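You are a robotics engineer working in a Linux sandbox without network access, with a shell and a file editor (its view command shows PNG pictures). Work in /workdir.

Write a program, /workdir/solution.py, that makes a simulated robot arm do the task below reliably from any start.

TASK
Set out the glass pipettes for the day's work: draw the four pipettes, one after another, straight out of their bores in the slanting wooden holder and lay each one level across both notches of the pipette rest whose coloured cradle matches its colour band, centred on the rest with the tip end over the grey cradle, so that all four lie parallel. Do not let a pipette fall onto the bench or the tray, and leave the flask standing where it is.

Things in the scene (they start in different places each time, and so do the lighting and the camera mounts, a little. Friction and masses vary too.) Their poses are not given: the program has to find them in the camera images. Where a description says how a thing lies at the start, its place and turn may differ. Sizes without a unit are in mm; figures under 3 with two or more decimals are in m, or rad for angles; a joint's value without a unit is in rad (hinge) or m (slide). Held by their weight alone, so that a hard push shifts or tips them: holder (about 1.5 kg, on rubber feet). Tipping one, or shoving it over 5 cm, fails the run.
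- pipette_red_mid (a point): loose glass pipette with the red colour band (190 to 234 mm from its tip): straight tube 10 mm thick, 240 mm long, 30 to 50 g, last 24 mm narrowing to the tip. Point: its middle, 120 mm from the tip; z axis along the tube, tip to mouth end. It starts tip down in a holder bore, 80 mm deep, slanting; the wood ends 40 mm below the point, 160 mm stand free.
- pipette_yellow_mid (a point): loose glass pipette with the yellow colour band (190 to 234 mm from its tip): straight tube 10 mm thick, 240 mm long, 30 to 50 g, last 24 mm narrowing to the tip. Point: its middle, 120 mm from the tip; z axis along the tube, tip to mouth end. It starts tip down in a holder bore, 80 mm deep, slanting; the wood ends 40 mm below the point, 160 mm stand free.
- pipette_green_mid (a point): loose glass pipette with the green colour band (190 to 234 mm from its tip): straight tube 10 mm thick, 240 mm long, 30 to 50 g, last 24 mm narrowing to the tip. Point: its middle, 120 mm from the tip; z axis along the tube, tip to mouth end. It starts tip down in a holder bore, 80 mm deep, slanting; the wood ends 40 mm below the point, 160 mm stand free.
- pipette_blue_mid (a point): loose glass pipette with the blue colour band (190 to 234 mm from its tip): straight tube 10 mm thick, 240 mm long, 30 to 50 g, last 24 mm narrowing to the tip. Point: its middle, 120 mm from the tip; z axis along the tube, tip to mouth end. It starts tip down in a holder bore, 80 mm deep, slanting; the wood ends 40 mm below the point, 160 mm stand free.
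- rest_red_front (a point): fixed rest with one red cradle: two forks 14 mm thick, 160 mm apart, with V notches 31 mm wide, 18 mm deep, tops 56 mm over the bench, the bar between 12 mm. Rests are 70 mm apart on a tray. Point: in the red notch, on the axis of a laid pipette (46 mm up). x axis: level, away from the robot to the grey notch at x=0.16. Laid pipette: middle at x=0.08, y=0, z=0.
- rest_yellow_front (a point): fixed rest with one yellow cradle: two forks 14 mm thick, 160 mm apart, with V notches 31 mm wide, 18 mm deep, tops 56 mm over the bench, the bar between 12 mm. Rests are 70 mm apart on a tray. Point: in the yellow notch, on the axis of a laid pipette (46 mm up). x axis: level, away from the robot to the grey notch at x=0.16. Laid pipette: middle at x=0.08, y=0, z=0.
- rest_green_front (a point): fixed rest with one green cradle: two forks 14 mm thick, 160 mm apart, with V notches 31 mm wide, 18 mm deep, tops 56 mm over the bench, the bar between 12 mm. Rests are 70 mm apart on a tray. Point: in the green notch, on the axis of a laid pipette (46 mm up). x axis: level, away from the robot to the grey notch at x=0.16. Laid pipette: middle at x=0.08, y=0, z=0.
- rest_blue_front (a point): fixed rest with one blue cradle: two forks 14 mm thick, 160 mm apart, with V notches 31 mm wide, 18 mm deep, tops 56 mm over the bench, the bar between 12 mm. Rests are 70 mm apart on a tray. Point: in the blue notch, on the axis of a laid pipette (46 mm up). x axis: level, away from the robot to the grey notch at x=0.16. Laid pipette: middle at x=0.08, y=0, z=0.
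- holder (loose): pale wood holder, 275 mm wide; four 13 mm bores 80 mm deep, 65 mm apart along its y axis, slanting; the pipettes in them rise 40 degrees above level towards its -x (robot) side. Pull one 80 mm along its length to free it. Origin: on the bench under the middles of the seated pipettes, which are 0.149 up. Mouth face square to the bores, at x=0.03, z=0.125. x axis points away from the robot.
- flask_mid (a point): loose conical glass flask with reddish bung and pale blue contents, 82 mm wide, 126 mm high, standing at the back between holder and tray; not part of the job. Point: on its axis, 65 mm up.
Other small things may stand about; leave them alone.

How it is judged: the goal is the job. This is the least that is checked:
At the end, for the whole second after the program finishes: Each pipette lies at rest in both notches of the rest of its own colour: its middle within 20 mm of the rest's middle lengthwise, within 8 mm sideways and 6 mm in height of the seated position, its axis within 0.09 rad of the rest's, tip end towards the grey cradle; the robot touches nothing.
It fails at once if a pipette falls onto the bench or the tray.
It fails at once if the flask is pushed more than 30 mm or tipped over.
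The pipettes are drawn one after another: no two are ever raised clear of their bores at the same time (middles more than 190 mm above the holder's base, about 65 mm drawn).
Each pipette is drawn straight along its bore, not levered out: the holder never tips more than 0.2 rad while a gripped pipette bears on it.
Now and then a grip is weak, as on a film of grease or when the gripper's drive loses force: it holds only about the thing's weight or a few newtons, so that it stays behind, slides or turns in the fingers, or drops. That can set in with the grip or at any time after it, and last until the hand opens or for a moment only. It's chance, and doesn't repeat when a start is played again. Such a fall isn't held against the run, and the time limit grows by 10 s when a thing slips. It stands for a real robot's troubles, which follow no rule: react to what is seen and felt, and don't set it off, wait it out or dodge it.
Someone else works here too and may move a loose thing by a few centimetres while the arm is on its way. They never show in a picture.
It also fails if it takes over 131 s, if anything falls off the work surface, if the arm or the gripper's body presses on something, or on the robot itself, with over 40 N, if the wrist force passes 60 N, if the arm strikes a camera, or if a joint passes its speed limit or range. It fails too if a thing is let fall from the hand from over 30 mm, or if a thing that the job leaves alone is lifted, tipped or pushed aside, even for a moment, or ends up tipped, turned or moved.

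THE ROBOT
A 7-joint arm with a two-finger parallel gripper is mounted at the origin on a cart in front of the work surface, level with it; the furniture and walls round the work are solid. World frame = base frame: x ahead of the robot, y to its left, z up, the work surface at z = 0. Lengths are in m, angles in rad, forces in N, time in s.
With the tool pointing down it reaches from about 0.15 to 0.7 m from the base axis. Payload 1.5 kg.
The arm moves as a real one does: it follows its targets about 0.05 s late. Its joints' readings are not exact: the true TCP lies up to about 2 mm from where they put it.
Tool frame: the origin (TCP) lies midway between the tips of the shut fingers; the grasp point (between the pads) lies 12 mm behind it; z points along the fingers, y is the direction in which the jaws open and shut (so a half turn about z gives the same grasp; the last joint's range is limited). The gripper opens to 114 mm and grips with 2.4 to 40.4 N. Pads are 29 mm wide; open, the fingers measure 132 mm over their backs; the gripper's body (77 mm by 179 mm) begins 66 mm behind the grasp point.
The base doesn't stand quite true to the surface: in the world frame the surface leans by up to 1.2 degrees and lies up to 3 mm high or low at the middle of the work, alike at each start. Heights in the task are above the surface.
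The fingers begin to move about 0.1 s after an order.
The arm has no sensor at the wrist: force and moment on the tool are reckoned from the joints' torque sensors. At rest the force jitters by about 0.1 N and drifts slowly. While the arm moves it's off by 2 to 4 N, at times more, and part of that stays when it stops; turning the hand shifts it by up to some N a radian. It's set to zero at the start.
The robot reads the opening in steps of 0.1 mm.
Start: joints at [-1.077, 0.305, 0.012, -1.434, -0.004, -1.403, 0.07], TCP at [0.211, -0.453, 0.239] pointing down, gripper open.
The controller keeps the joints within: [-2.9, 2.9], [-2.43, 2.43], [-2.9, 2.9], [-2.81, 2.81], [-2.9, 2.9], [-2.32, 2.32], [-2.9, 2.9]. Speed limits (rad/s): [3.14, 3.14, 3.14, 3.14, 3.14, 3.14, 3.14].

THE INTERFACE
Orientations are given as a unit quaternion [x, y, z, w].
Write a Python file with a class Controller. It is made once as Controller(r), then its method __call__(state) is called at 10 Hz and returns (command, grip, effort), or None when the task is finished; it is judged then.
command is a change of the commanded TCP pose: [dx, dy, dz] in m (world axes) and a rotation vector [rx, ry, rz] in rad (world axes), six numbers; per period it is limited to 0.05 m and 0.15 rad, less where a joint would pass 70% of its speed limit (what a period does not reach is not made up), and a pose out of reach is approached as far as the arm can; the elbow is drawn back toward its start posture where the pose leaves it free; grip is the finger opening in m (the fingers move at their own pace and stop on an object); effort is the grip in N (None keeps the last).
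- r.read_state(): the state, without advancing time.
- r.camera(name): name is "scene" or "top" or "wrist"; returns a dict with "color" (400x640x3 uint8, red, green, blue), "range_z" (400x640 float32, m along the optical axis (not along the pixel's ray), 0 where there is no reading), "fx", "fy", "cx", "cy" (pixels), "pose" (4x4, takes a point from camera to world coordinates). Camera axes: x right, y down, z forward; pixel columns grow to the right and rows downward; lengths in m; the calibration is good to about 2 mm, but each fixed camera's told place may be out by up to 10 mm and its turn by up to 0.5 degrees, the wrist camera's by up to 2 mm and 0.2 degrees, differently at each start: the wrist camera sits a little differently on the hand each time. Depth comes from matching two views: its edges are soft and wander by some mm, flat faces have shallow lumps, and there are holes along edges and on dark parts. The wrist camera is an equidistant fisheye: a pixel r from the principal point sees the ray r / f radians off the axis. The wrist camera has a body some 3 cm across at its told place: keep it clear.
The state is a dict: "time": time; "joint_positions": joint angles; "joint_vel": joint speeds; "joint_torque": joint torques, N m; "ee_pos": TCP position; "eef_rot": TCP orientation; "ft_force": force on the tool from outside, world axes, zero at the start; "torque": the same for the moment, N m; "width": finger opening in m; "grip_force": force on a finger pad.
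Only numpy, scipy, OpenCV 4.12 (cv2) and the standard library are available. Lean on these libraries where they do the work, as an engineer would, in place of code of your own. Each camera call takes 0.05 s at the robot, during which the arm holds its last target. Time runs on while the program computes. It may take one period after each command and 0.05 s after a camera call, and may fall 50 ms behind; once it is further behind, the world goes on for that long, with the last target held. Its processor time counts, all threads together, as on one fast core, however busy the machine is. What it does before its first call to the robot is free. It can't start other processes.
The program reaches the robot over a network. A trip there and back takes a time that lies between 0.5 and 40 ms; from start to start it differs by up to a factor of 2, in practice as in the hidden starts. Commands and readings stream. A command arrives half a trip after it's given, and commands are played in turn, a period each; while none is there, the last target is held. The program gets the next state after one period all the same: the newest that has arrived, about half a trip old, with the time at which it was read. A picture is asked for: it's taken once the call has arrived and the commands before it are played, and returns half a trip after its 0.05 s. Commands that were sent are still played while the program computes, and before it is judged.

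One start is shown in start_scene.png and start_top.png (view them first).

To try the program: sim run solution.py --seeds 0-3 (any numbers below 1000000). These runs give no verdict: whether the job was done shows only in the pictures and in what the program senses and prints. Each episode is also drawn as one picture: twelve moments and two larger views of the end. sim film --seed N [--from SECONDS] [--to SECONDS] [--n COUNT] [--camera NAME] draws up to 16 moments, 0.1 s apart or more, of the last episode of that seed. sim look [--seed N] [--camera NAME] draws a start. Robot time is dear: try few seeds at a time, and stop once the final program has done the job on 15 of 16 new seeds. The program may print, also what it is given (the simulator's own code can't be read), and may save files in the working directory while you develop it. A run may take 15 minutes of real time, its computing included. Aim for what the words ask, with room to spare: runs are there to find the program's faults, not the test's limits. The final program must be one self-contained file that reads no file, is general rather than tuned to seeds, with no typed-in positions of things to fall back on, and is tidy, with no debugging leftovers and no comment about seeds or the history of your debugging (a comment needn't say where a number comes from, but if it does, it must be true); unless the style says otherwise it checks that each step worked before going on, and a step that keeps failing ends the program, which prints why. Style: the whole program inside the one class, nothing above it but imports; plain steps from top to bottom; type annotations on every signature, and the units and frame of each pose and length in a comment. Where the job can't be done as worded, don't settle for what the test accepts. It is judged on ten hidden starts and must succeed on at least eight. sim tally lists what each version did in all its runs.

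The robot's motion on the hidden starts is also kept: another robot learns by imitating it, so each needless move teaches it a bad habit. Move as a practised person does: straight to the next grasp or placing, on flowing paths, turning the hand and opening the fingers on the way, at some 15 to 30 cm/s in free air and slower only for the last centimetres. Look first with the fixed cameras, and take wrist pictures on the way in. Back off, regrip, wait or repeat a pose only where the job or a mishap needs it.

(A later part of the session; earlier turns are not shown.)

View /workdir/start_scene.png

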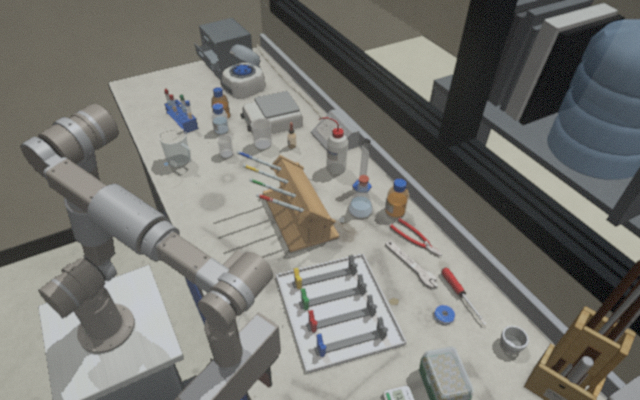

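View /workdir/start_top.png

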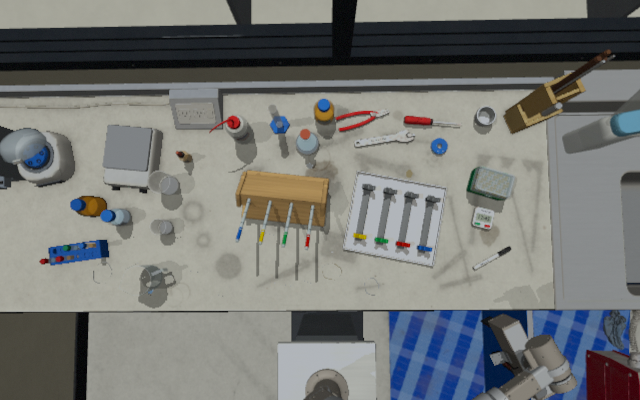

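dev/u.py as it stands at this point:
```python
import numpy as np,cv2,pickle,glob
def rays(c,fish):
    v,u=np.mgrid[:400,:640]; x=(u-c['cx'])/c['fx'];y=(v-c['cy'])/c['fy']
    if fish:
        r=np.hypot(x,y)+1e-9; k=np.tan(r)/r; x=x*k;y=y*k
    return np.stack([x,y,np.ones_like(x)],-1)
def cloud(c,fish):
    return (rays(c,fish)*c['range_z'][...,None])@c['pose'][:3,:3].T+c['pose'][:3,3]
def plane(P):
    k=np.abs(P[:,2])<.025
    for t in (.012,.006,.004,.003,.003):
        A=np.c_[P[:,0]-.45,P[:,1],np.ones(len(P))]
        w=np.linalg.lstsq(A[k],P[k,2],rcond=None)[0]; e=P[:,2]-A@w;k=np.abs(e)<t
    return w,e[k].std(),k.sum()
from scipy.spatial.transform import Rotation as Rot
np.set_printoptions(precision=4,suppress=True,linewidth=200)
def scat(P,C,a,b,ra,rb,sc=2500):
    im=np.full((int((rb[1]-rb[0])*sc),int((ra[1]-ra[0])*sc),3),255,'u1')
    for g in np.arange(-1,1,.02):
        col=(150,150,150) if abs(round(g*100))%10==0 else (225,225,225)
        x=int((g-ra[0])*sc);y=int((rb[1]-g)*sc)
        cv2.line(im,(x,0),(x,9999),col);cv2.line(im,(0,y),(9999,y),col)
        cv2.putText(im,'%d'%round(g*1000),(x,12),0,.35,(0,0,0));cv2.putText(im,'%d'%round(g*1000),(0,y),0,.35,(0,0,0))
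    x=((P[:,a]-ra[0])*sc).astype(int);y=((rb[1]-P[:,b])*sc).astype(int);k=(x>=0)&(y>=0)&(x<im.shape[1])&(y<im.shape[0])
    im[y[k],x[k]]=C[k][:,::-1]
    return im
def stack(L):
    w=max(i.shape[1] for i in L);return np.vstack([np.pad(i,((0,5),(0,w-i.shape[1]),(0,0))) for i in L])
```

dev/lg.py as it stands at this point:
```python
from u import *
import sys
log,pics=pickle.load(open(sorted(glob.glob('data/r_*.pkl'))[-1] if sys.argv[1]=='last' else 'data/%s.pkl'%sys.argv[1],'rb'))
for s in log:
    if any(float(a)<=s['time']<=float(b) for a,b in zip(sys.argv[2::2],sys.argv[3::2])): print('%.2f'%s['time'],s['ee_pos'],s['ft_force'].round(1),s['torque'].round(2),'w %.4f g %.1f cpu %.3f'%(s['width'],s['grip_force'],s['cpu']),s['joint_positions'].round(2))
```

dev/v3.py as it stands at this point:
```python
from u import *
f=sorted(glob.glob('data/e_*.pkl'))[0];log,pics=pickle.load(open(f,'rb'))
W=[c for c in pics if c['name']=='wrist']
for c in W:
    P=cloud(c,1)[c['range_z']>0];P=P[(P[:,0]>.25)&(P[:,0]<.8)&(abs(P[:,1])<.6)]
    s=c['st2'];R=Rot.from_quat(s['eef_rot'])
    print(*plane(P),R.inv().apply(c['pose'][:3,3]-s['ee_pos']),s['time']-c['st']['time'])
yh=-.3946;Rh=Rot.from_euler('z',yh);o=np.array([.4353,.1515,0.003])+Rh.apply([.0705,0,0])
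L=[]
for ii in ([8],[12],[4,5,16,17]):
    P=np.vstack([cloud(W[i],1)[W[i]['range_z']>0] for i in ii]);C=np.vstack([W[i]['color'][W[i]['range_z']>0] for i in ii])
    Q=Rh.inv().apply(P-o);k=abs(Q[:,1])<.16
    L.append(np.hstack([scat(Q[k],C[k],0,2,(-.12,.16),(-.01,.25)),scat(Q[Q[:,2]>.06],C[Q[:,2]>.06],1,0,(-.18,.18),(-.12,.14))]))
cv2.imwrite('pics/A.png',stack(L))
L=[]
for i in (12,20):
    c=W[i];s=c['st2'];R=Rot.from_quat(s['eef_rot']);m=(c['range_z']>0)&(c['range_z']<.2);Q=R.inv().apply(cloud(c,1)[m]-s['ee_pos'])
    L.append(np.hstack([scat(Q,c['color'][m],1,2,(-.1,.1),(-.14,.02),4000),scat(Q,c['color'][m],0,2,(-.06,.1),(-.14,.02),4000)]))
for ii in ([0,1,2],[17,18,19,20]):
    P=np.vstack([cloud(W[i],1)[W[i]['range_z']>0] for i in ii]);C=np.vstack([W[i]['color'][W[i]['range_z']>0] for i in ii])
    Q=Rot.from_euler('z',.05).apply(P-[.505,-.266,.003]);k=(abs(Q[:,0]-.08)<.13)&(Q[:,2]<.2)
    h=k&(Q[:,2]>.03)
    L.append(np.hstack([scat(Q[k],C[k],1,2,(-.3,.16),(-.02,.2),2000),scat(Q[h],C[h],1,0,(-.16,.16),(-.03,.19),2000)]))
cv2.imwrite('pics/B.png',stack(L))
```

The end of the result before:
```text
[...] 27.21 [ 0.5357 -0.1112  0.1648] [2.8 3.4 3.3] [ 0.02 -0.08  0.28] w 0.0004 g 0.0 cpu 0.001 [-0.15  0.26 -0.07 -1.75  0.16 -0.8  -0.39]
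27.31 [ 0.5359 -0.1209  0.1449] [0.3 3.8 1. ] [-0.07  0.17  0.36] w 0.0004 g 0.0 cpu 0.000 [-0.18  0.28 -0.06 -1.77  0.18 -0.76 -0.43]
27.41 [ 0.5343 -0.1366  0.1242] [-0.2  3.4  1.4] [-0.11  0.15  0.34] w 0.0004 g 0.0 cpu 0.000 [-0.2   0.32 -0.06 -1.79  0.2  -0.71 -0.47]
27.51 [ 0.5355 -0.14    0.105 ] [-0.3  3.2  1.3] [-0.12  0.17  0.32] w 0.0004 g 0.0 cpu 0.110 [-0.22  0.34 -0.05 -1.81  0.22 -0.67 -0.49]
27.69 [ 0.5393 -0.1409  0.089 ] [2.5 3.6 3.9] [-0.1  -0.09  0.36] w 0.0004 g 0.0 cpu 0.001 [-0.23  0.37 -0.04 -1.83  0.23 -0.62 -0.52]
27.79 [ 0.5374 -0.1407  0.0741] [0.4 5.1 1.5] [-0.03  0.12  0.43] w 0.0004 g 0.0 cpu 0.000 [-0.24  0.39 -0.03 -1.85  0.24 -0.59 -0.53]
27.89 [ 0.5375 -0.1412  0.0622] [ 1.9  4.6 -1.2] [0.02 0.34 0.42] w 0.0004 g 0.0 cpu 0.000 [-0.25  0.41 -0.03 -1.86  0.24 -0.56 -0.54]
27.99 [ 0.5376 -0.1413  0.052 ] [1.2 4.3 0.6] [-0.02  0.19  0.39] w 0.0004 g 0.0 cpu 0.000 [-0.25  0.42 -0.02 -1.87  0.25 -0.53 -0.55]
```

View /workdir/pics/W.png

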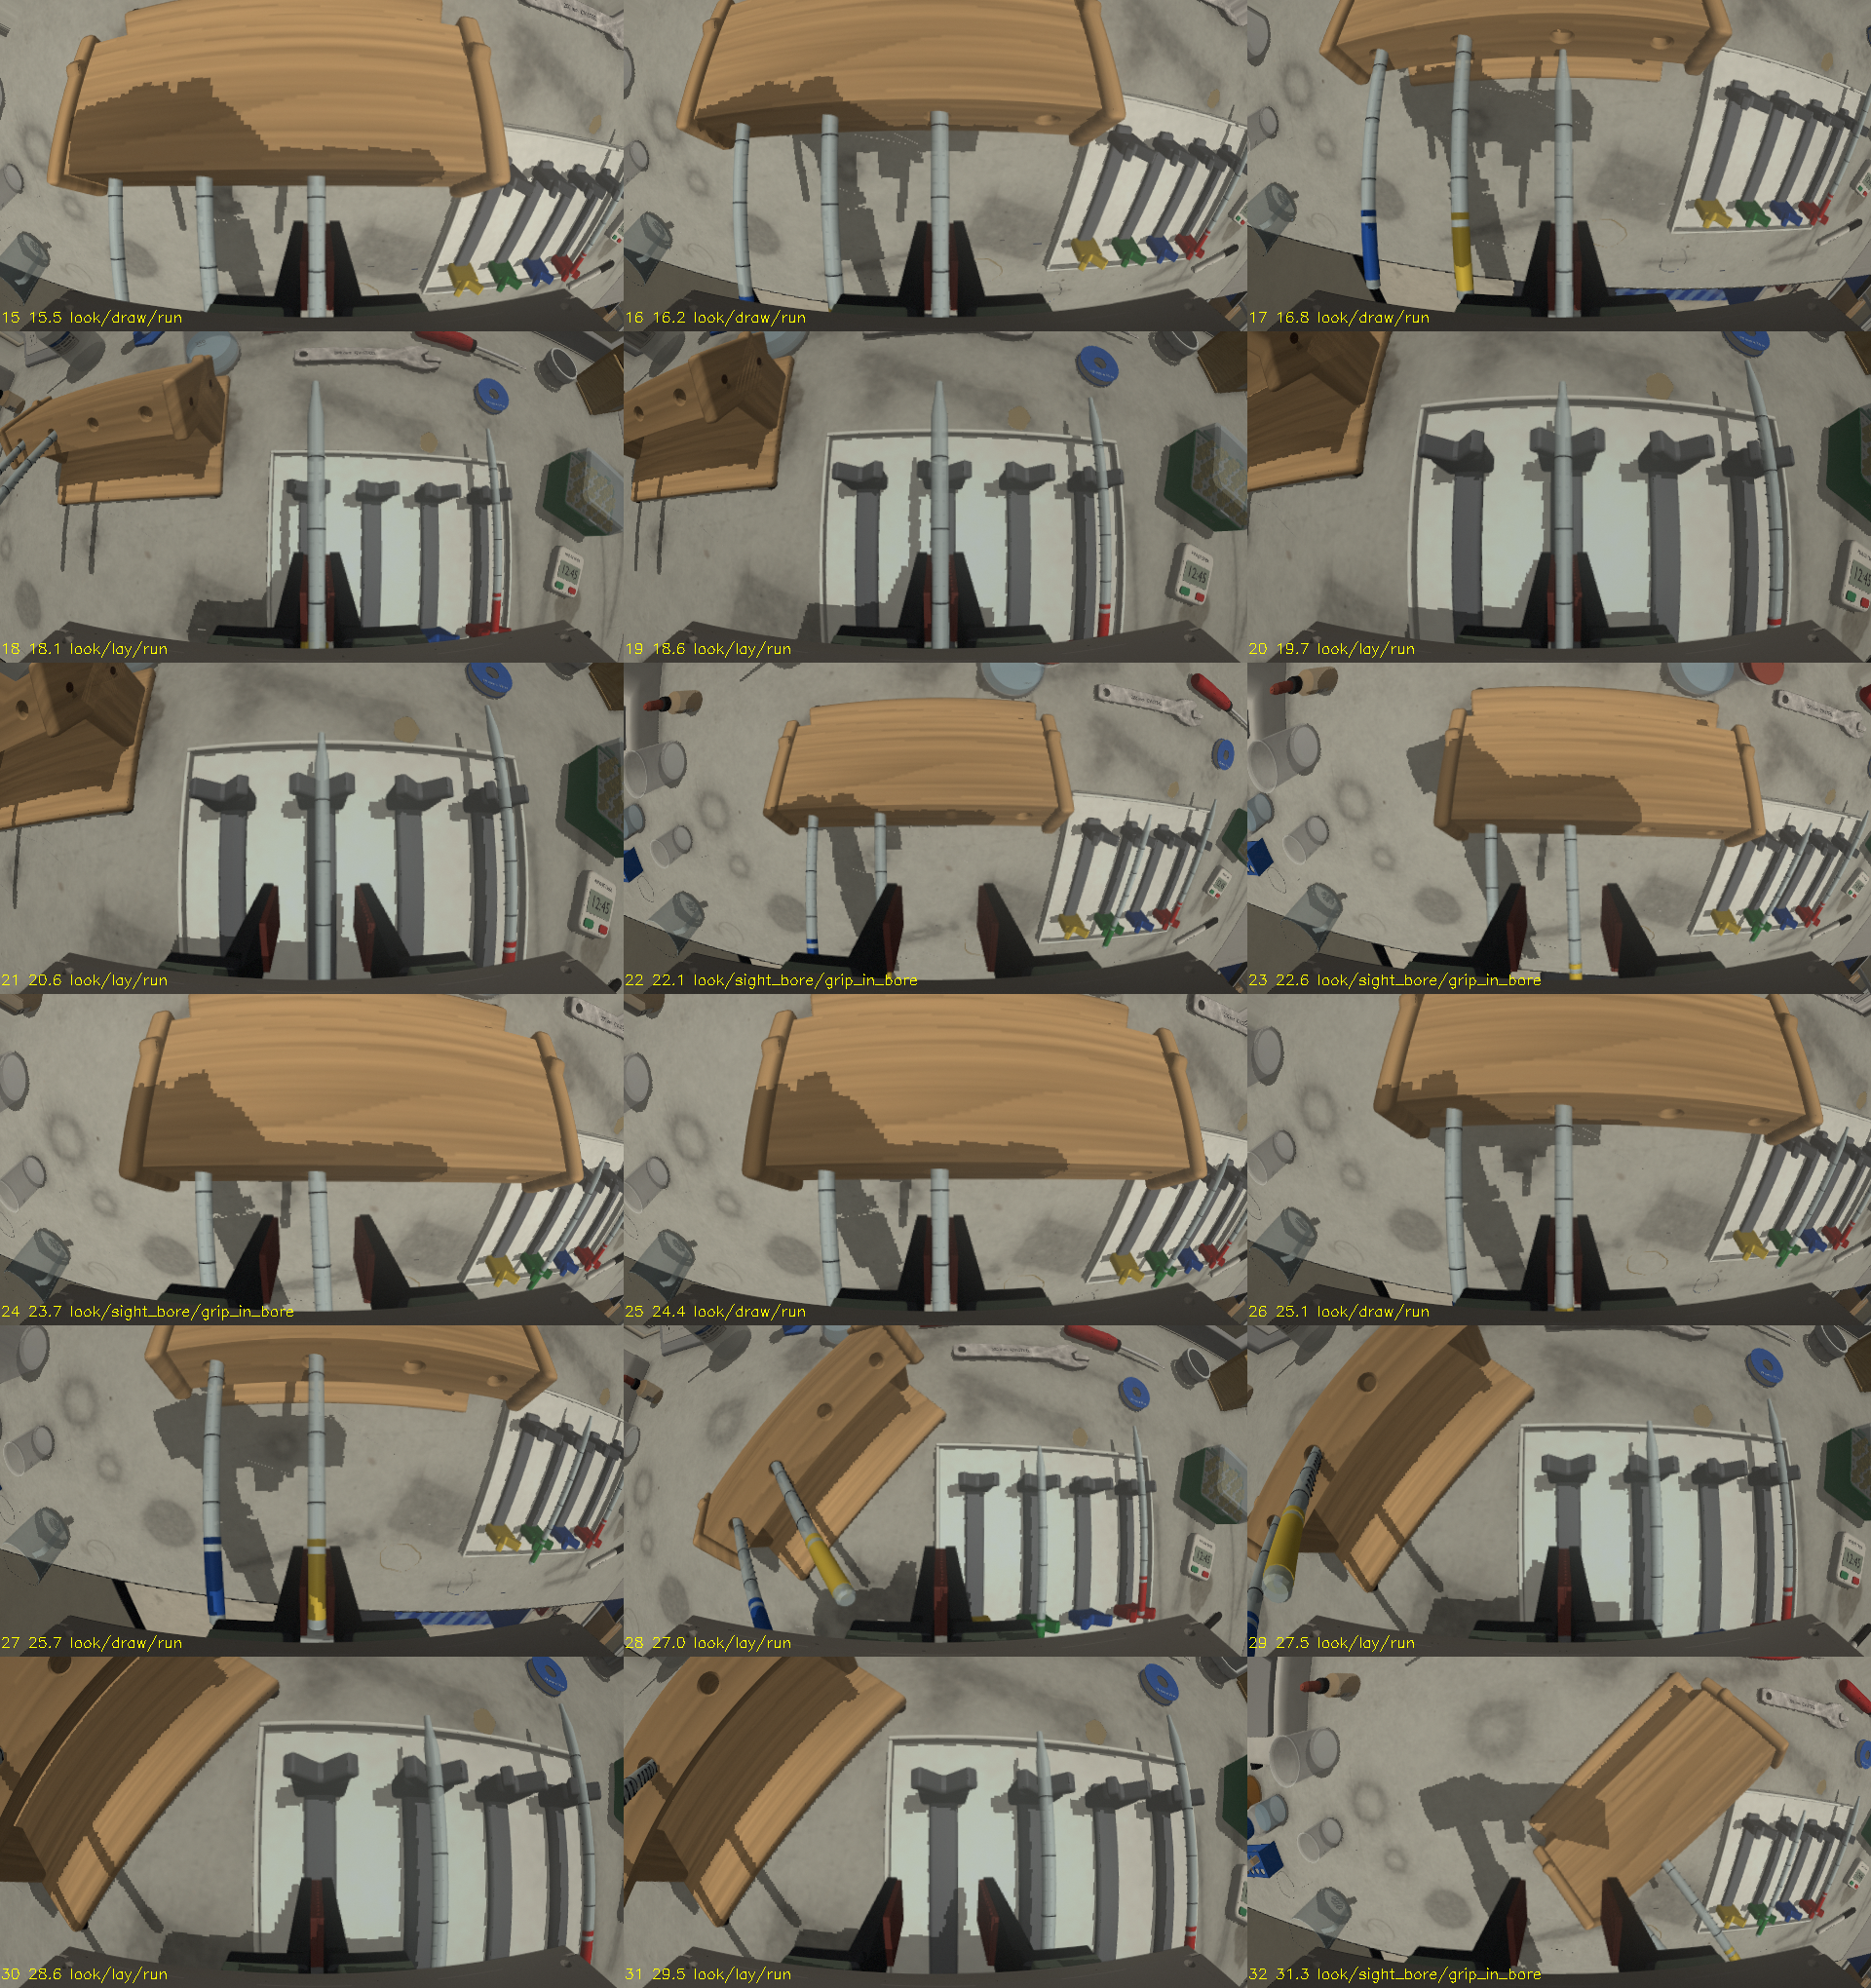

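```bash
cd /workdir; cat > dev/v5.py <<'E'
from u import *
log,pics=pickle.load(open(sorted(glob.glob('data/r_*.pkl'))[0],'rb'))
s=log[0];T=np.eye(4);T[:3,:3]=Rot.from_quat(s['eef_rot']).as_matrix();T[:3,3]=s['ee_pos']+T[:3,:3]@[0,0,-.018]
M=np.linalg.inv(T)@pics[1]['pose'];print(M)
L=[]
for i in (5,6,7,8,10,17,18,20,21,27):
    c=dict(pics[i],pose=M);m=c['range_z']>0;Q=cloud(c,1)[m];C=c['color'][m];k=abs(Q[:,1])<.003
    a=scat(Q[k]*[1,1,-1],C[k],0,2,(-.06,.18),(-.1,.04),2500)
    k=(abs(Q[:,2]-Q[:,0]*.364)<.015)
    b=scat(Q[k],C[k],0,1,(-.06,.18),(-.02,.02),2500);im=np.vstack([a,b]);cv2.putText(im,str(i),(300,40),0,1,(0,0,255));L.append(im)
    print(i,c['range_z'][m].min())
L+=[L[0]*0]*2
cv2.imwrite('pics/A.png',np.vstack([np.hstack(L[i:i+3]) for i in range(0,12,3)]))
E
python3 dev/v5.py
```

View /workdir/pics/A.png

```text
[[-0.0001 -0.9654 -0.2609  0.0731]
 [ 1.      0.0001 -0.0007 -0.0029]
 [ 0.0007 -0.2609  0.9654 -0.1471]
 [ 0.      0.      0.      1.    ]]
5 0.05000018
6 0.050000034
7 0.05000006
8 0.05
10 0.050000053
17 0.050000194
18 0.050000094
20 0.050000045
21 0.05000001
27 0.050000086
```

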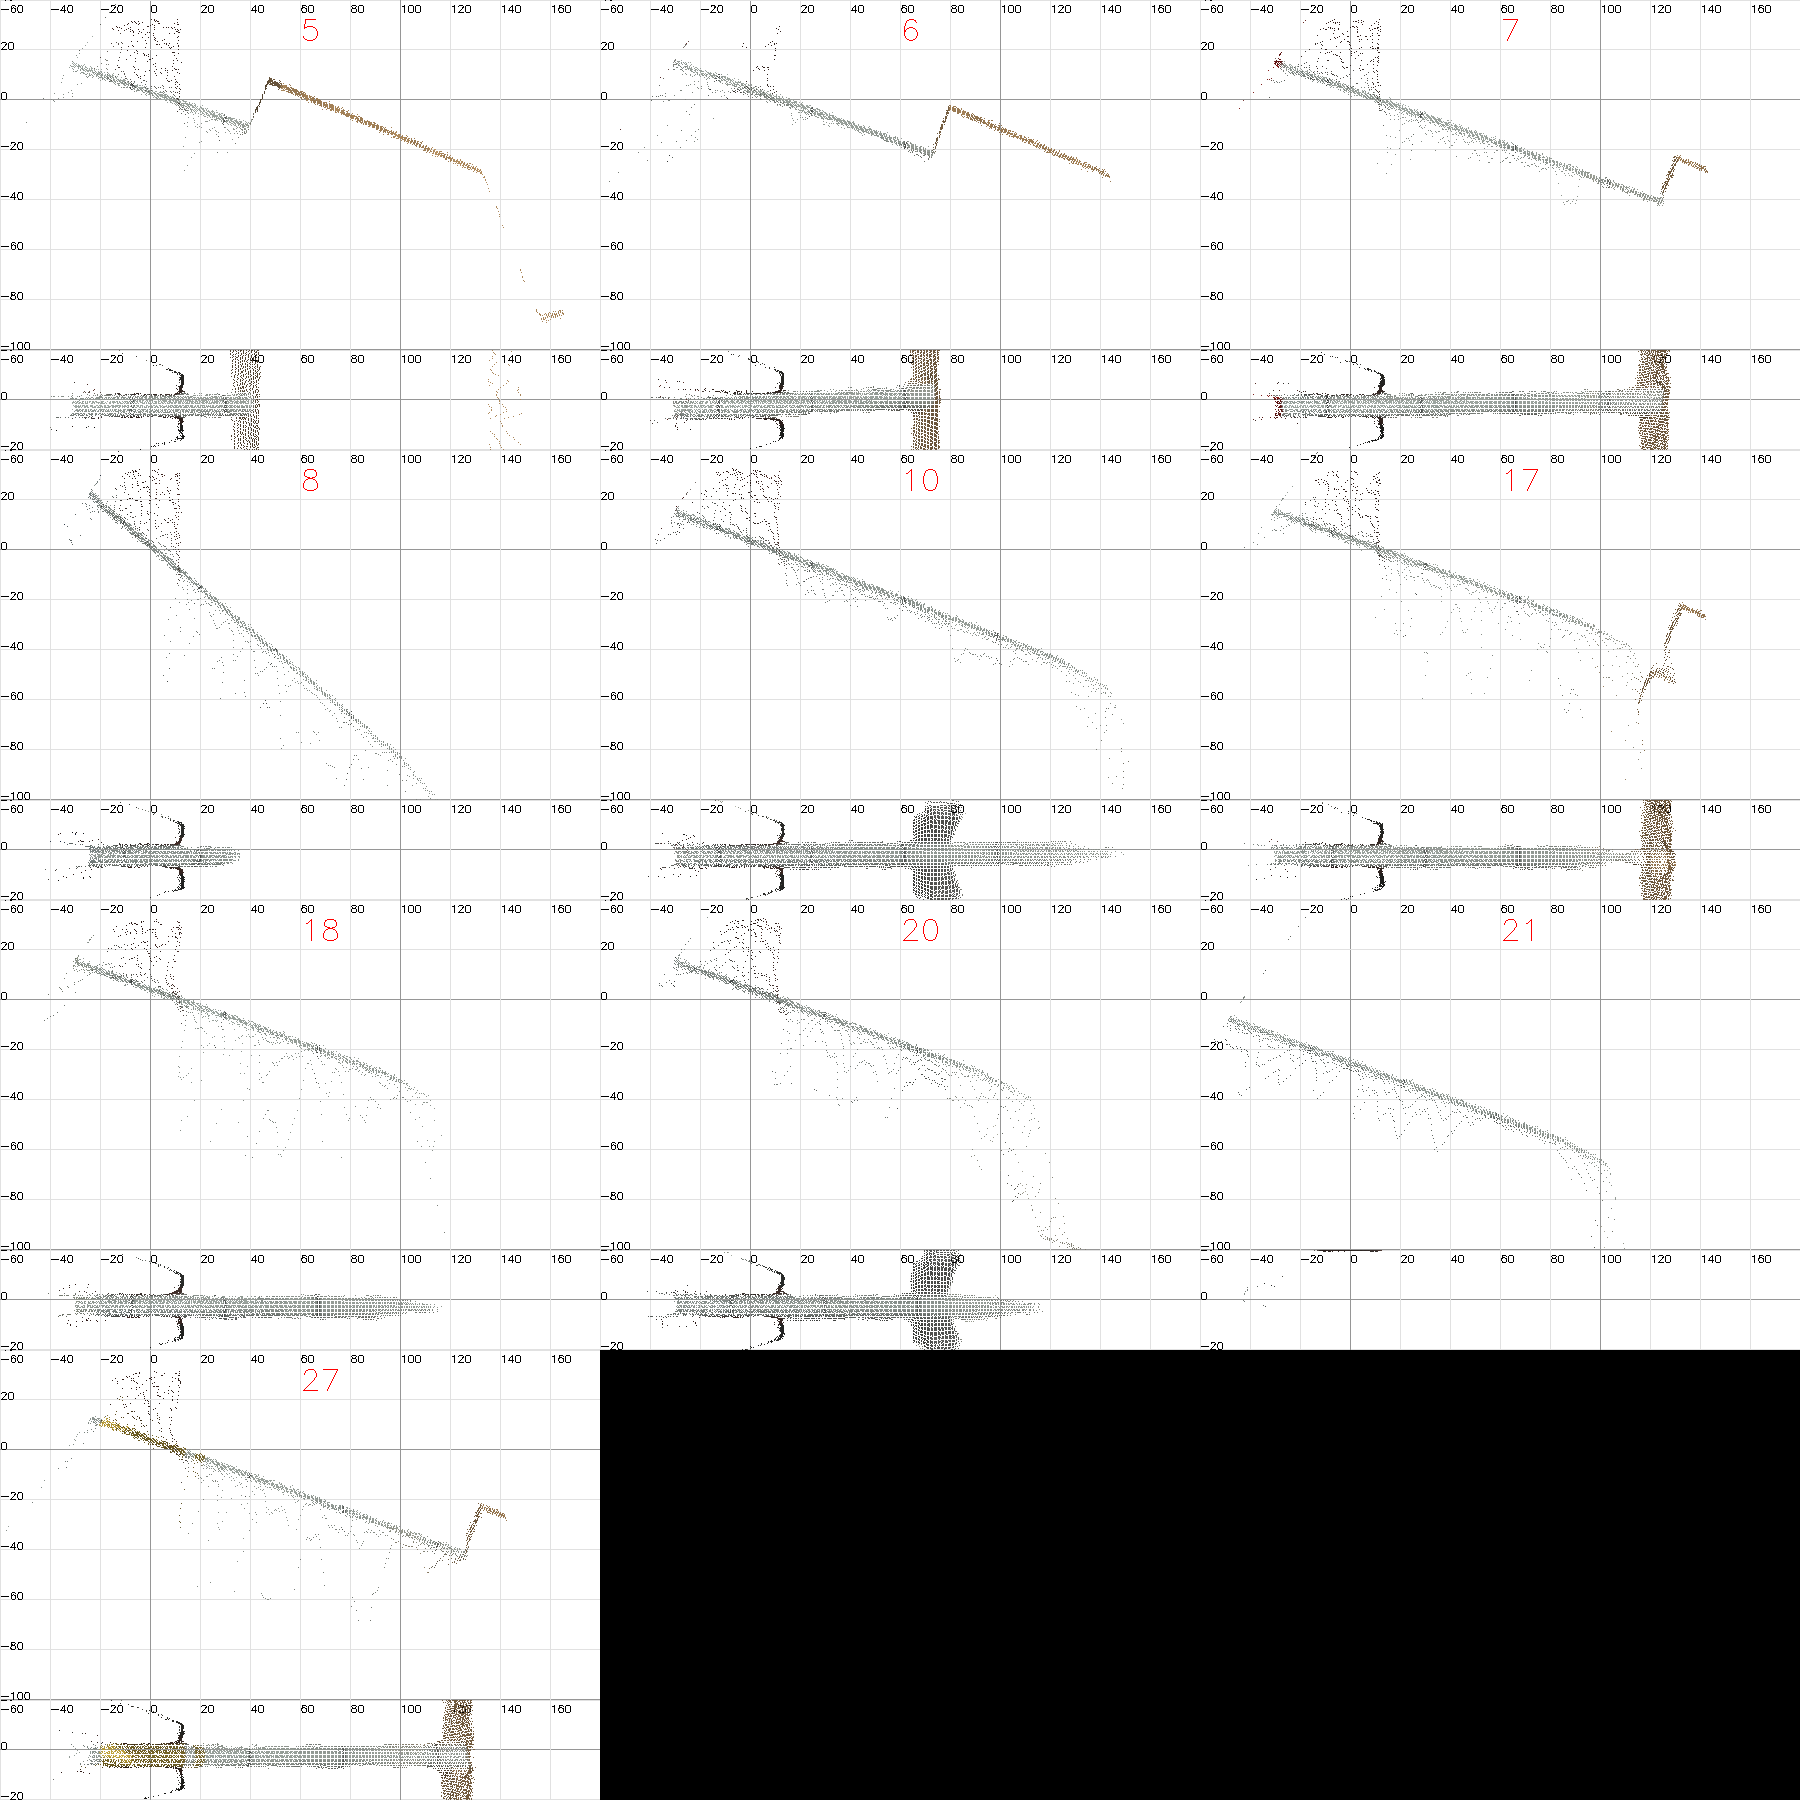

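```bash
cd /workdir; cat > dev/lg.py <<'E'
from u import *
import sys
log,pics=pickle.load(open(sorted(glob.glob('data/r_*.pkl'))[-1] if sys.argv[1]=='last' else 'data/%s.pkl'%sys.argv[1],'rb'))
c=log[0]['ee_pos'].copy()
for s in log:
    if any(float(a)<=s['time']<=float(b) for a,b in zip(sys.argv[2::2],sys.argv[3::2])): print('%.2f'%s['time'],s['ee_pos'],((c-s['ee_pos'])*1e3).round(1),s['ft_force'].round(1),s['torque'].round(2),'w %.4f g %.1f cpu %.3f'%(s['width'],s['grip_force'],s['cpu']),s['joint_positions'].round(3))
    if s['out']: c=c+s['out'][0][:3]
E
python3 dev/lg.py last 3.5 5.2 9.4 11.3 14.2 15.6 19.2 20.7 28.2 29.5
```

```text
3.51 [0.5944 0.0922 0.1703] [-2.2  3.7 -7.5] [ 2.2  5.  -0.9] [ 0.27 -0.32  0.37] w 0.0450 g 0.0 cpu 0.000 [ 0.02   0.833  0.395 -0.796 -0.172 -1.885  0.366]
3.61 [0.5906 0.0918 0.1585] [-2.   4.1 -6.4] [ 2.3  3.7 -1.6] [ 0.23 -0.3   0.3 ] w 0.0450 g 0.0 cpu 0.000 [ 0.02   0.825  0.379 -0.844 -0.16  -1.844  0.362]
3.71 [0.5873 0.0913 0.1486] [-1.3  5.1 -4. ] [ 2.7  4.3 -1.8] [ 0.26 -0.33  0.35] w 0.0450 g 0.0 cpu 0.002 [ 0.02   0.819  0.364 -0.882 -0.15  -1.811  0.359]
3.81 [0.5848 0.0912 0.142 ] [-0.8  5.4 -3. ] [ 1.1  4.3 -1.6] [ 0.24 -0.23  0.32] w 0.0450 g 0.0 cpu 0.000 [ 0.022  0.814  0.352 -0.908 -0.141 -1.787  0.356]
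3.91 [0.5827 0.0926 0.138 ] [-0.1  4.2 -2.7] [2.1 3.3 0.3] [ 0.15 -0.41  0.26] w 0.0450 g 0.0 cpu 0.000 [ 0.026  0.81   0.342 -0.926 -0.133 -1.77   0.354]
4.01 [0.5814 0.0938 0.1357] [ 0.6  3.1 -2.3] [ 1.2  3.4 -1.2] [ 0.2  -0.25  0.25] w 0.0450 g 0.0 cpu 0.000 [ 0.03   0.807  0.333 -0.937 -0.127 -1.759  0.351]
4.11 [0.5808 0.0946 0.1349] [ 1.2  2.3 -1.5] [ 2.6  4.6 -2.7] [ 0.31 -0.22  0.37] w 0.0450 g 0.0 cpu 0.000 [ 0.035  0.806  0.326 -0.941 -0.122 -1.755  0.348]
4.21 [0.5804 0.095  0.135 ] [ 1.6  2.  -1.6] [ 2.4  3.1 -2.1] [ 0.23 -0.26  0.25] w 0.0450 g 0.0 cpu 0.125 [ 0.039  0.805  0.318 -0.941 -0.118 -1.754  0.346]
4.39 [0.58   0.0953 0.1351] [ 3.6  3.6 -3.4] [ 0.7  2.9 -2.3] [ 0.2  -0.17  0.27] w 0.0450 g 0.0 cpu 0.000 [ 0.043  0.806  0.312 -0.94  -0.115 -1.755  0.344]
4.49 [0.5818 0.0976 0.1365] [ 1.9  1.2 -4.8] [ 2.9  2.5 -1.4] [ 0.19 -0.32  0.2 ] w 0.0404 g 0.0 cpu 0.000 [ 0.048  0.806  0.307 -0.934 -0.111 -1.754  0.343]
4.59 [0.582  0.0987 0.1366] [ 1.7  0.1 -5. ] [ 1.6  3.3 -1.3] [ 0.22 -0.24  0.25] w 0.0300 g 0.0 cpu 0.000 [ 0.053  0.807  0.301 -0.931 -0.108 -1.755  0.34 ]
4.69 [0.5821 0.0987 0.1357] [ 1.6  0.  -4.1] [ 1.5  3.2 -0.7] [ 0.19 -0.26  0.28] w 0.0189 g 0.0 cpu 0.000 [ 0.056  0.809  0.295 -0.929 -0.105 -1.755  0.338]
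4.79 [0.5819 0.0954 0.1352] [ 1.9  3.3 -3.6] [1.9 2.4 0.6] [ 0.12 -0.06  0.42] w 0.0095 g 19.7 cpu 0.000 [ 0.057  0.811  0.289 -0.927 -0.108 -1.758  0.335]
4.89 [0.582  0.0954 0.1351] [ 1.8  3.3 -3.5] [0.8 1.6 2.6] [ 0.01 -0.05  0.26] w 0.0095 g 19.8 cpu 0.043 [ 0.056  0.812  0.283 -0.925 -0.099 -1.758  0.337]
5.07 [0.5831 0.0955 0.1339] [-0.8  3.3 -1. ] [ 1.8  3.  -1. ] [ 0.09 -0.3   0.34] w 0.0100 g 1.3 cpu 0.000 [ 0.059  0.814  0.278 -0.924 -0.097 -1.754  0.334]
5.17 [0.5821 0.0955 0.1332] [-2.9  3.4  2.3] [ 2.8  4.1 -0.1] [ 0.14 -0.47  0.37] w 0.0100 g 1.2 cpu 0.001 [ 0.062  0.813  0.272 -0.928 -0.094 -1.752  0.332]
9.49 [ 0.5579 -0.3518  0.0458] [ 1.7  3.4 -6.4] [0.6 3.  3.6] [-0.12 -0.19  0.23] w 0.0095 g 20.0 cpu 0.001 [-0.665  0.637  0.066 -1.496  0.27  -0.753 -0.873]
9.59 [ 0.5572 -0.352   0.041 ] [ 2.6  3.5 -5. ] [-0.1  4.   4.6] [-0.14 -0.23  0.32] w 0.0095 g 20.0 cpu 0.000 [-0.667  0.643  0.068 -1.5    0.269 -0.745 -0.877]
9.69 [ 0.5569 -0.3522  0.0376] [ 3.   3.7 -3.9] [0.9 3.8 4.8] [-0.15 -0.23  0.29] w 0.0095 g 20.0 cpu 0.000 [-0.668  0.647  0.07  -1.502  0.268 -0.739 -0.879]
9.79 [ 0.5567 -0.3524  0.0355] [ 3.2  3.8 -2.9] [-2.4  2.2  4.3] [-0.13 -0.18  0.11] w 0.0095 g 20.0 cpu 0.000 [-0.67   0.65   0.072 -1.504  0.266 -0.735 -0.88 ]
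9.89 [ 0.5568 -0.3528  0.0346] [ 3.2  4.2 -2. ] [-2.2  2.4  3.5] [-0.19 -0.03  0.18] w 0.0095 g 20.0 cpu 0.000 [-0.671  0.65   0.076 -1.505  0.259 -0.732 -0.88 ]
9.99 [ 0.5568 -0.3525  0.0344] [ 3.1  3.9 -1.9] [-2.6  1.4  2.8] [-0.25  0.06  0.02] w 0.0095 g 20.0 cpu 0.088 [-0.672  0.65   0.078 -1.506  0.258 -0.732 -0.879]
10.18 [ 0.5586 -0.3523  0.0345] [ 2.8  5.6 -2.2] [0.7 1.6 4. ] [-0.27 -0.05  0.1 ] w 0.0095 g 20.0 cpu 0.000 [-0.672  0.65   0.081 -1.506  0.258 -0.727 -0.877]
10.28 [ 0.5592 -0.3494  0.0336] [ 2.2  2.8 -1.2] [0.9 1.3 1.6] [-0.29  0.07  0.1 ] w 0.0141 g 0.9 cpu 0.000 [-0.671  0.651  0.083 -1.507  0.258 -0.728 -0.875]
10.38 [ 0.5597 -0.3449  0.0326] [ 1.7 -1.7 -0.3] [0.6 2.4 0.8] [-0.08  0.18  0.22] w 0.0245 g 0.1 cpu 0.000 [-0.671  0.651  0.089 -1.509  0.257 -0.733 -0.873]
10.47 [ 0.5626 -0.3412  0.0328] [-1.2 -5.4 -0.5] [1.7 4.7 1. ] [-0.04  0.12  0.4 ] w 0.0357 g 0.0 cpu 0.000 [-0.667  0.651  0.091 -1.509  0.261 -0.732 -0.872]
10.57 [ 0.5623 -0.3417  0.0327] [-0.8 -4.9  3.1] [1.5 3.6 0. ] [-0.01  0.23  0.31] w 0.0437 g 0.0 cpu 0.001 [-0.666  0.651  0.091 -1.509  0.256 -0.732 -0.872]
10.68 [ 0.5587 -0.3426  0.0333] [ 2.7 -4.   9.6] [ 0.4  3.6 -0.6] [0.05 0.26 0.28] w 0.0449 g 0.0 cpu 0.000 [-0.67   0.649  0.092 -1.509  0.252 -0.741 -0.872]
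10.78 [ 0.5577 -0.3452  0.0418] [ 3.7 -1.4 11.6] [0.  3.9 1.7] [-0.04  0.05  0.31] w 0.0450 g 0.0 cpu 0.000 [-0.672  0.639  0.09  -1.502  0.247 -0.757 -0.859]
10.88 [ 0.5589 -0.3464  0.0557] [ 2.6 -0.2 11.7] [ 1.8  3.5 -0.9] [-0.01  0.28  0.3 ] w 0.0450 g 0.0 cpu 0.042 [-0.671  0.622  0.089 -1.489  0.243 -0.78  -0.851]
11.05 [ 0.5577 -0.3478  0.0723] [ 4.4  6.6 10.4] [ 0.7  3.5 -1.1] [-0.03  0.26  0.3 ] w 0.0450 g 0.0 cpu 0.000 [-0.668  0.602  0.083 -1.474  0.236 -0.813 -0.837]
11.15 [ 0.5574 -0.3441  0.0872] [ 6.1 13.6  8.8] [1.9 1.6 1.4] [-0.08  0.11  0.21] w 0.0450 g 0.0 cpu 0.000 [-0.65   0.582  0.071 -1.462  0.222 -0.843 -0.806]
11.25 [ 0.5591 -0.3327  0.1009] [ 6.5 18.3  6.2] [ 0.7  2.7 -0.3] [-0.06  0.27  0.28] w 0.0450 g 0.0 cpu 0.000 [-0.617  0.562  0.059 -1.453  0.202 -0.876 -0.761]
14.21 [0.6198 0.0755 0.1591] [-3.  -1.3 -8.1] [ 3.1  4.4 -1.1] [ 0.27 -0.35  0.35] w 0.0450 g 0.0 cpu 0.000 [ 0.105  0.929  0.197 -0.636 -0.121 -1.925  0.111]
14.31 [0.6168 0.0742 0.1502] [-2.8 -0.2 -6.6] [ 2.1  3.4 -0.9] [ 0.22 -0.32  0.28] w 0.0450 g 0.0 cpu 0.001 [ 0.103  0.919  0.191 -0.681 -0.115 -1.891  0.106]
14.41 [0.6142 0.0745 0.1433] [-2.2 -0.5 -5.3] [ 2.4  5.1 -0.1] [ 0.32 -0.39  0.37] w 0.0450 g 0.0 cpu 0.000 [ 0.103  0.911  0.185 -0.715 -0.109 -1.864  0.106]
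14.51 [0.6117 0.0738 0.1384] [-1.1  0.1 -4.1] [ 2.7  4.1 -1.3] [ 0.27 -0.33  0.32] w 0.0450 g 0.0 cpu 0.000 [ 0.103  0.905  0.181 -0.74  -0.107 -1.847  0.106]
14.61 [0.61   0.0732 0.1354] [-0.   0.6 -2.9] [ 3.1  4.6 -1.2] [ 0.31 -0.36  0.36] w 0.0450 g 0.0 cpu 0.000 [ 0.103  0.902  0.178 -0.755 -0.105 -1.836  0.106]
14.71 [0.6091 0.0727 0.1342] [ 0.8  1.1 -1.8] [ 2.7  4.3 -0.4] [ 0.27 -0.38  0.34] w 0.0450 g 0.0 cpu 0.001 [ 0.103  0.9    0.176 -0.762 -0.105 -1.832  0.107]
14.81 [0.6091 0.0724 0.1344] [ 0.8  1.5 -2. ] [ 2.5  4.1 -0.6] [ 0.26 -0.34  0.32] w 0.0450 g 0.0 cpu 0.055 [ 0.103  0.9    0.175 -0.762 -0.105 -1.832  0.107]
14.99 [0.6081 0.072  0.1342] [-0.4 -0.7 -2. ] [ 3.   3.2 -1.1] [ 0.24 -0.35  0.22] w 0.0450 g 0.0 cpu 0.000 [ 0.102  0.898  0.174 -0.768 -0.103 -1.829  0.107]
15.09 [0.6062 0.0704 0.1345] [ 1.5  0.7 -2.4] [ 1.9  2.7 -0.3] [ 0.19 -0.3   0.23] w 0.0404 g 0.0 cpu 0.000 [ 0.101  0.892  0.171 -0.778 -0.102 -1.825  0.104]
15.19 [0.6065 0.0692 0.1344] [ 1.3  1.7 -2.4] [ 2.4  3.4 -1.2] [ 0.23 -0.3   0.31] w 0.0300 g 0.0 cpu 0.000 [ 0.1    0.892  0.17  -0.779 -0.102 -1.824  0.104]
15.29 [0.6065 0.0694 0.1343] [ 1.3  1.3 -2.5] [ 1.9  4.4 -2.1] [ 0.31 -0.22  0.31] w 0.0189 g 0.0 cpu 0.000 [ 0.1    0.892  0.17  -0.779 -0.102 -1.824  0.103]
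15.39 [0.6065 0.0691 0.1344] [ 1.4  1.5 -2.7] [ 2.   3.9 -1.7] [ 0.28 -0.21  0.29] w 0.0095 g 20.0 cpu 0.000 [ 0.1    0.892  0.169 -0.779 -0.101 -1.824  0.103]
15.49 [0.6065 0.0691 0.1344] [ 1.4  1.5 -2.7] [ 2.1  3.9 -1.1] [ 0.3  -0.22  0.29] w 0.0095 g 20.0 cpu 0.061 [ 0.1    0.892  0.169 -0.779 -0.101 -1.823  0.104]
19.29 [ 0.5443 -0.2108  0.0395] [ 1.2  1.4 -4.6] [ 2.3  3.9 -0.6] [-0.02  0.28  0.36] w 0.0095 g 20.0 cpu 0.001 [-0.413  0.495  0.014 -1.78   0.287 -0.572 -0.709]
19.39 [ 0.5443 -0.2108  0.0364] [ 1.3  1.5 -3.7] [ 2.   2.7 -0.3] [-0.02  0.26  0.25] w 0.0095 g 20.0 cpu 0.000 [-0.415  0.499  0.016 -1.783  0.287 -0.565 -0.71 ]
19.49 [ 0.5444 -0.211   0.0344] [ 1.2  1.7 -3. ] [0.6 2.  1.6] [-0.08  0.14  0.17] w 0.0095 g 20.0 cpu 0.000 [-0.416  0.502  0.018 -1.785  0.287 -0.559 -0.711]
19.59 [ 0.5444 -0.2115  0.0338] [ 1.2  2.3 -2.3] [0.5 2.6 0.8] [-0.11  0.17  0.27] w 0.0095 g 20.0 cpu 0.000 [-0.417  0.503  0.02  -1.785  0.285 -0.557 -0.711]
19.69 [ 0.5444 -0.2116  0.0337] [ 1.2  2.3 -2.2] [-0.2  2.5  1.5] [-0.11  0.11  0.24] w 0.0095 g 20.0 cpu 0.038 [-0.418  0.503  0.021 -1.786  0.283 -0.557 -0.71 ]
19.88 [ 0.5443 -0.2117  0.0336] [ 1.7  3.3 -2.3] [0.2 1.6 0.7] [-0.11  0.19  0.16] w 0.0095 g 20.0 cpu 0.000 [-0.419  0.503  0.022 -1.786  0.28  -0.556 -0.708]
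19.98 [ 0.5441 -0.2108  0.0331] [ 1.9  2.3 -1.9] [0.  2.3 0.7] [-0.07  0.18  0.21] w 0.0141 g 0.1 cpu 0.000 [-0.419  0.503  0.023 -1.787  0.281 -0.556 -0.705]
20.07 [ 0.5449 -0.2089  0.033 ] [ 1.1  0.4 -1.8] [-0.4  2.8  0.1] [0.02 0.2  0.2 ] w 0.0245 g 0.0 cpu 0.000 [-0.418  0.503  0.025 -1.787  0.286 -0.556 -0.696]
20.18 [ 0.545  -0.2087  0.033 ] [ 1.   0.2 -1.8] [0.3 3.4 0.6] [-0.02  0.18  0.3 ] w 0.0357 g 0.0 cpu 0.000 [-0.418  0.503  0.026 -1.787  0.283 -0.555 -0.697]
20.27 [ 0.5447 -0.2091  0.0329] [1.3 0.6 1.8] [0.9 2.8 0.4] [-0.03  0.17  0.24] w 0.0437 g 0.0 cpu 0.000 [-0.419  0.503  0.027 -1.787  0.281 -0.556 -0.698]
20.38 [ 0.5419 -0.2079  0.0337] [ 4.1 -0.5  8. ] [ 1.3  4.7 -0.9] [-0.02  0.28  0.42] w 0.0449 g 0.0 cpu 0.000 [-0.419  0.5    0.027 -1.788  0.277 -0.568 -0.695]
20.48 [ 0.542  -0.208   0.0419] [ 4.  -0.5 10.3] [ 1.3  3.  -0.2] [-0.    0.21  0.24] w 0.0450 g 0.0 cpu 0.000 [-0.418  0.487  0.025 -1.781  0.271 -0.586 -0.688]
20.57 [ 0.5429 -0.2094  0.0552] [ 3.1  0.9 11. ] [-0.1  2.5 -0.5] [-0.    0.27  0.21] w 0.0450 g 0.0 cpu 0.127 [-0.416  0.469  0.02  -1.768  0.264 -0.613 -0.679]
28.29 [ 0.5376 -0.1418  0.0363] [ 1.4  1.6 -3.8] [1.4 3.3 1. ] [-0.03  0.18  0.3 ] w 0.0004 g 0.0 cpu 0.000 [-0.262  0.446 -0.007 -1.882  0.257 -0.496 -0.565]
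28.39 [ 0.5376 -0.1418  0.0342] [ 1.4  1.6 -2.9] [2.  1.8 1. ] [-0.03  0.16  0.17] w 0.0004 g 0.0 cpu 0.000 [-0.264  0.449 -0.005 -1.884  0.257 -0.491 -0.567]
28.49 [ 0.5376 -0.1418  0.0333] [ 1.4  1.6 -2. ] [0.7 2.4 1.6] [-0.03  0.09  0.21] w 0.0004 g 0.0 cpu 0.000 [-0.266  0.45  -0.003 -1.885  0.258 -0.489 -0.567]
28.59 [ 0.5377 -0.1417  0.0333] [ 1.2  1.5 -2. ] [0.8 2.9 1.1] [-0.02  0.14  0.23] w 0.0004 g 0.0 cpu 0.097 [-0.266  0.45  -0.002 -1.885  0.258 -0.488 -0.567]
28.77 [ 0.5378 -0.1417  0.0333] [ 1.8  1.6 -2.2] [0.8 2.7 0.5] [-0.02  0.2   0.23] w 0.0004 g 0.0 cpu 0.000 [-0.266  0.45  -0.002 -1.885  0.256 -0.488 -0.566]
28.88 [ 0.5377 -0.1415  0.0328] [ 1.8  1.4 -1.7] [ 0.2  4.1 -0. ] [-0.01  0.26  0.36] w 0.0050 g 0.0 cpu 0.000 [-0.266  0.451 -0.001 -1.885  0.255 -0.488 -0.565]
28.98 [ 0.5378 -0.1415  0.0328] [ 1.8  1.4 -1.7] [ 1.2  4.2 -0.2] [-0.02  0.26  0.37] w 0.0154 g 0.0 cpu 0.000 [-0.267  0.451 -0.    -1.885  0.254 -0.488 -0.564]
29.07 [ 0.5379 -0.1415  0.0328] [ 1.6  1.4 -1.8] [1.5 4.8 0.3] [-0.01  0.21  0.43] w 0.0266 g 0.0 cpu 0.000 [-0.267  0.451  0.    -1.885  0.254 -0.488 -0.563]
29.18 [ 0.5377 -0.1416  0.0328] [1.8 1.5 1.8] [2.2 4.5 0. ] [-0.03  0.22  0.4 ] w 0.0379 g 0.0 cpu 0.000 [-0.268  0.451  0.001 -1.885  0.252 -0.489 -0.562]
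29.27 [ 0.5349 -0.1404  0.0337] [4.6 0.3 7.9] [0.3 3.5 0.5] [-0.01  0.17  0.29] w 0.0441 g 0.0 cpu 0.000 [-0.267  0.448  0.    -1.885  0.249 -0.502 -0.557]
29.38 [ 0.5359 -0.1408  0.0425] [3.7 0.7 9.6] [1.2 3.9 0.2] [-0.02  0.17  0.33] w 0.0449 g 0.0 cpu 0.000 [-0.265  0.434 -0.003 -1.876  0.243 -0.521 -0.55 ]
29.48 [ 0.5368 -0.1414  0.0555] [ 2.7  1.3 10.6] [1.  4.8 0.5] [-0.03  0.19  0.41] w 0.0450 g 0.0 cpu 0.043 [-0.26   0.415 -0.009 -1.863  0.236 -0.55  -0.54 ]
```

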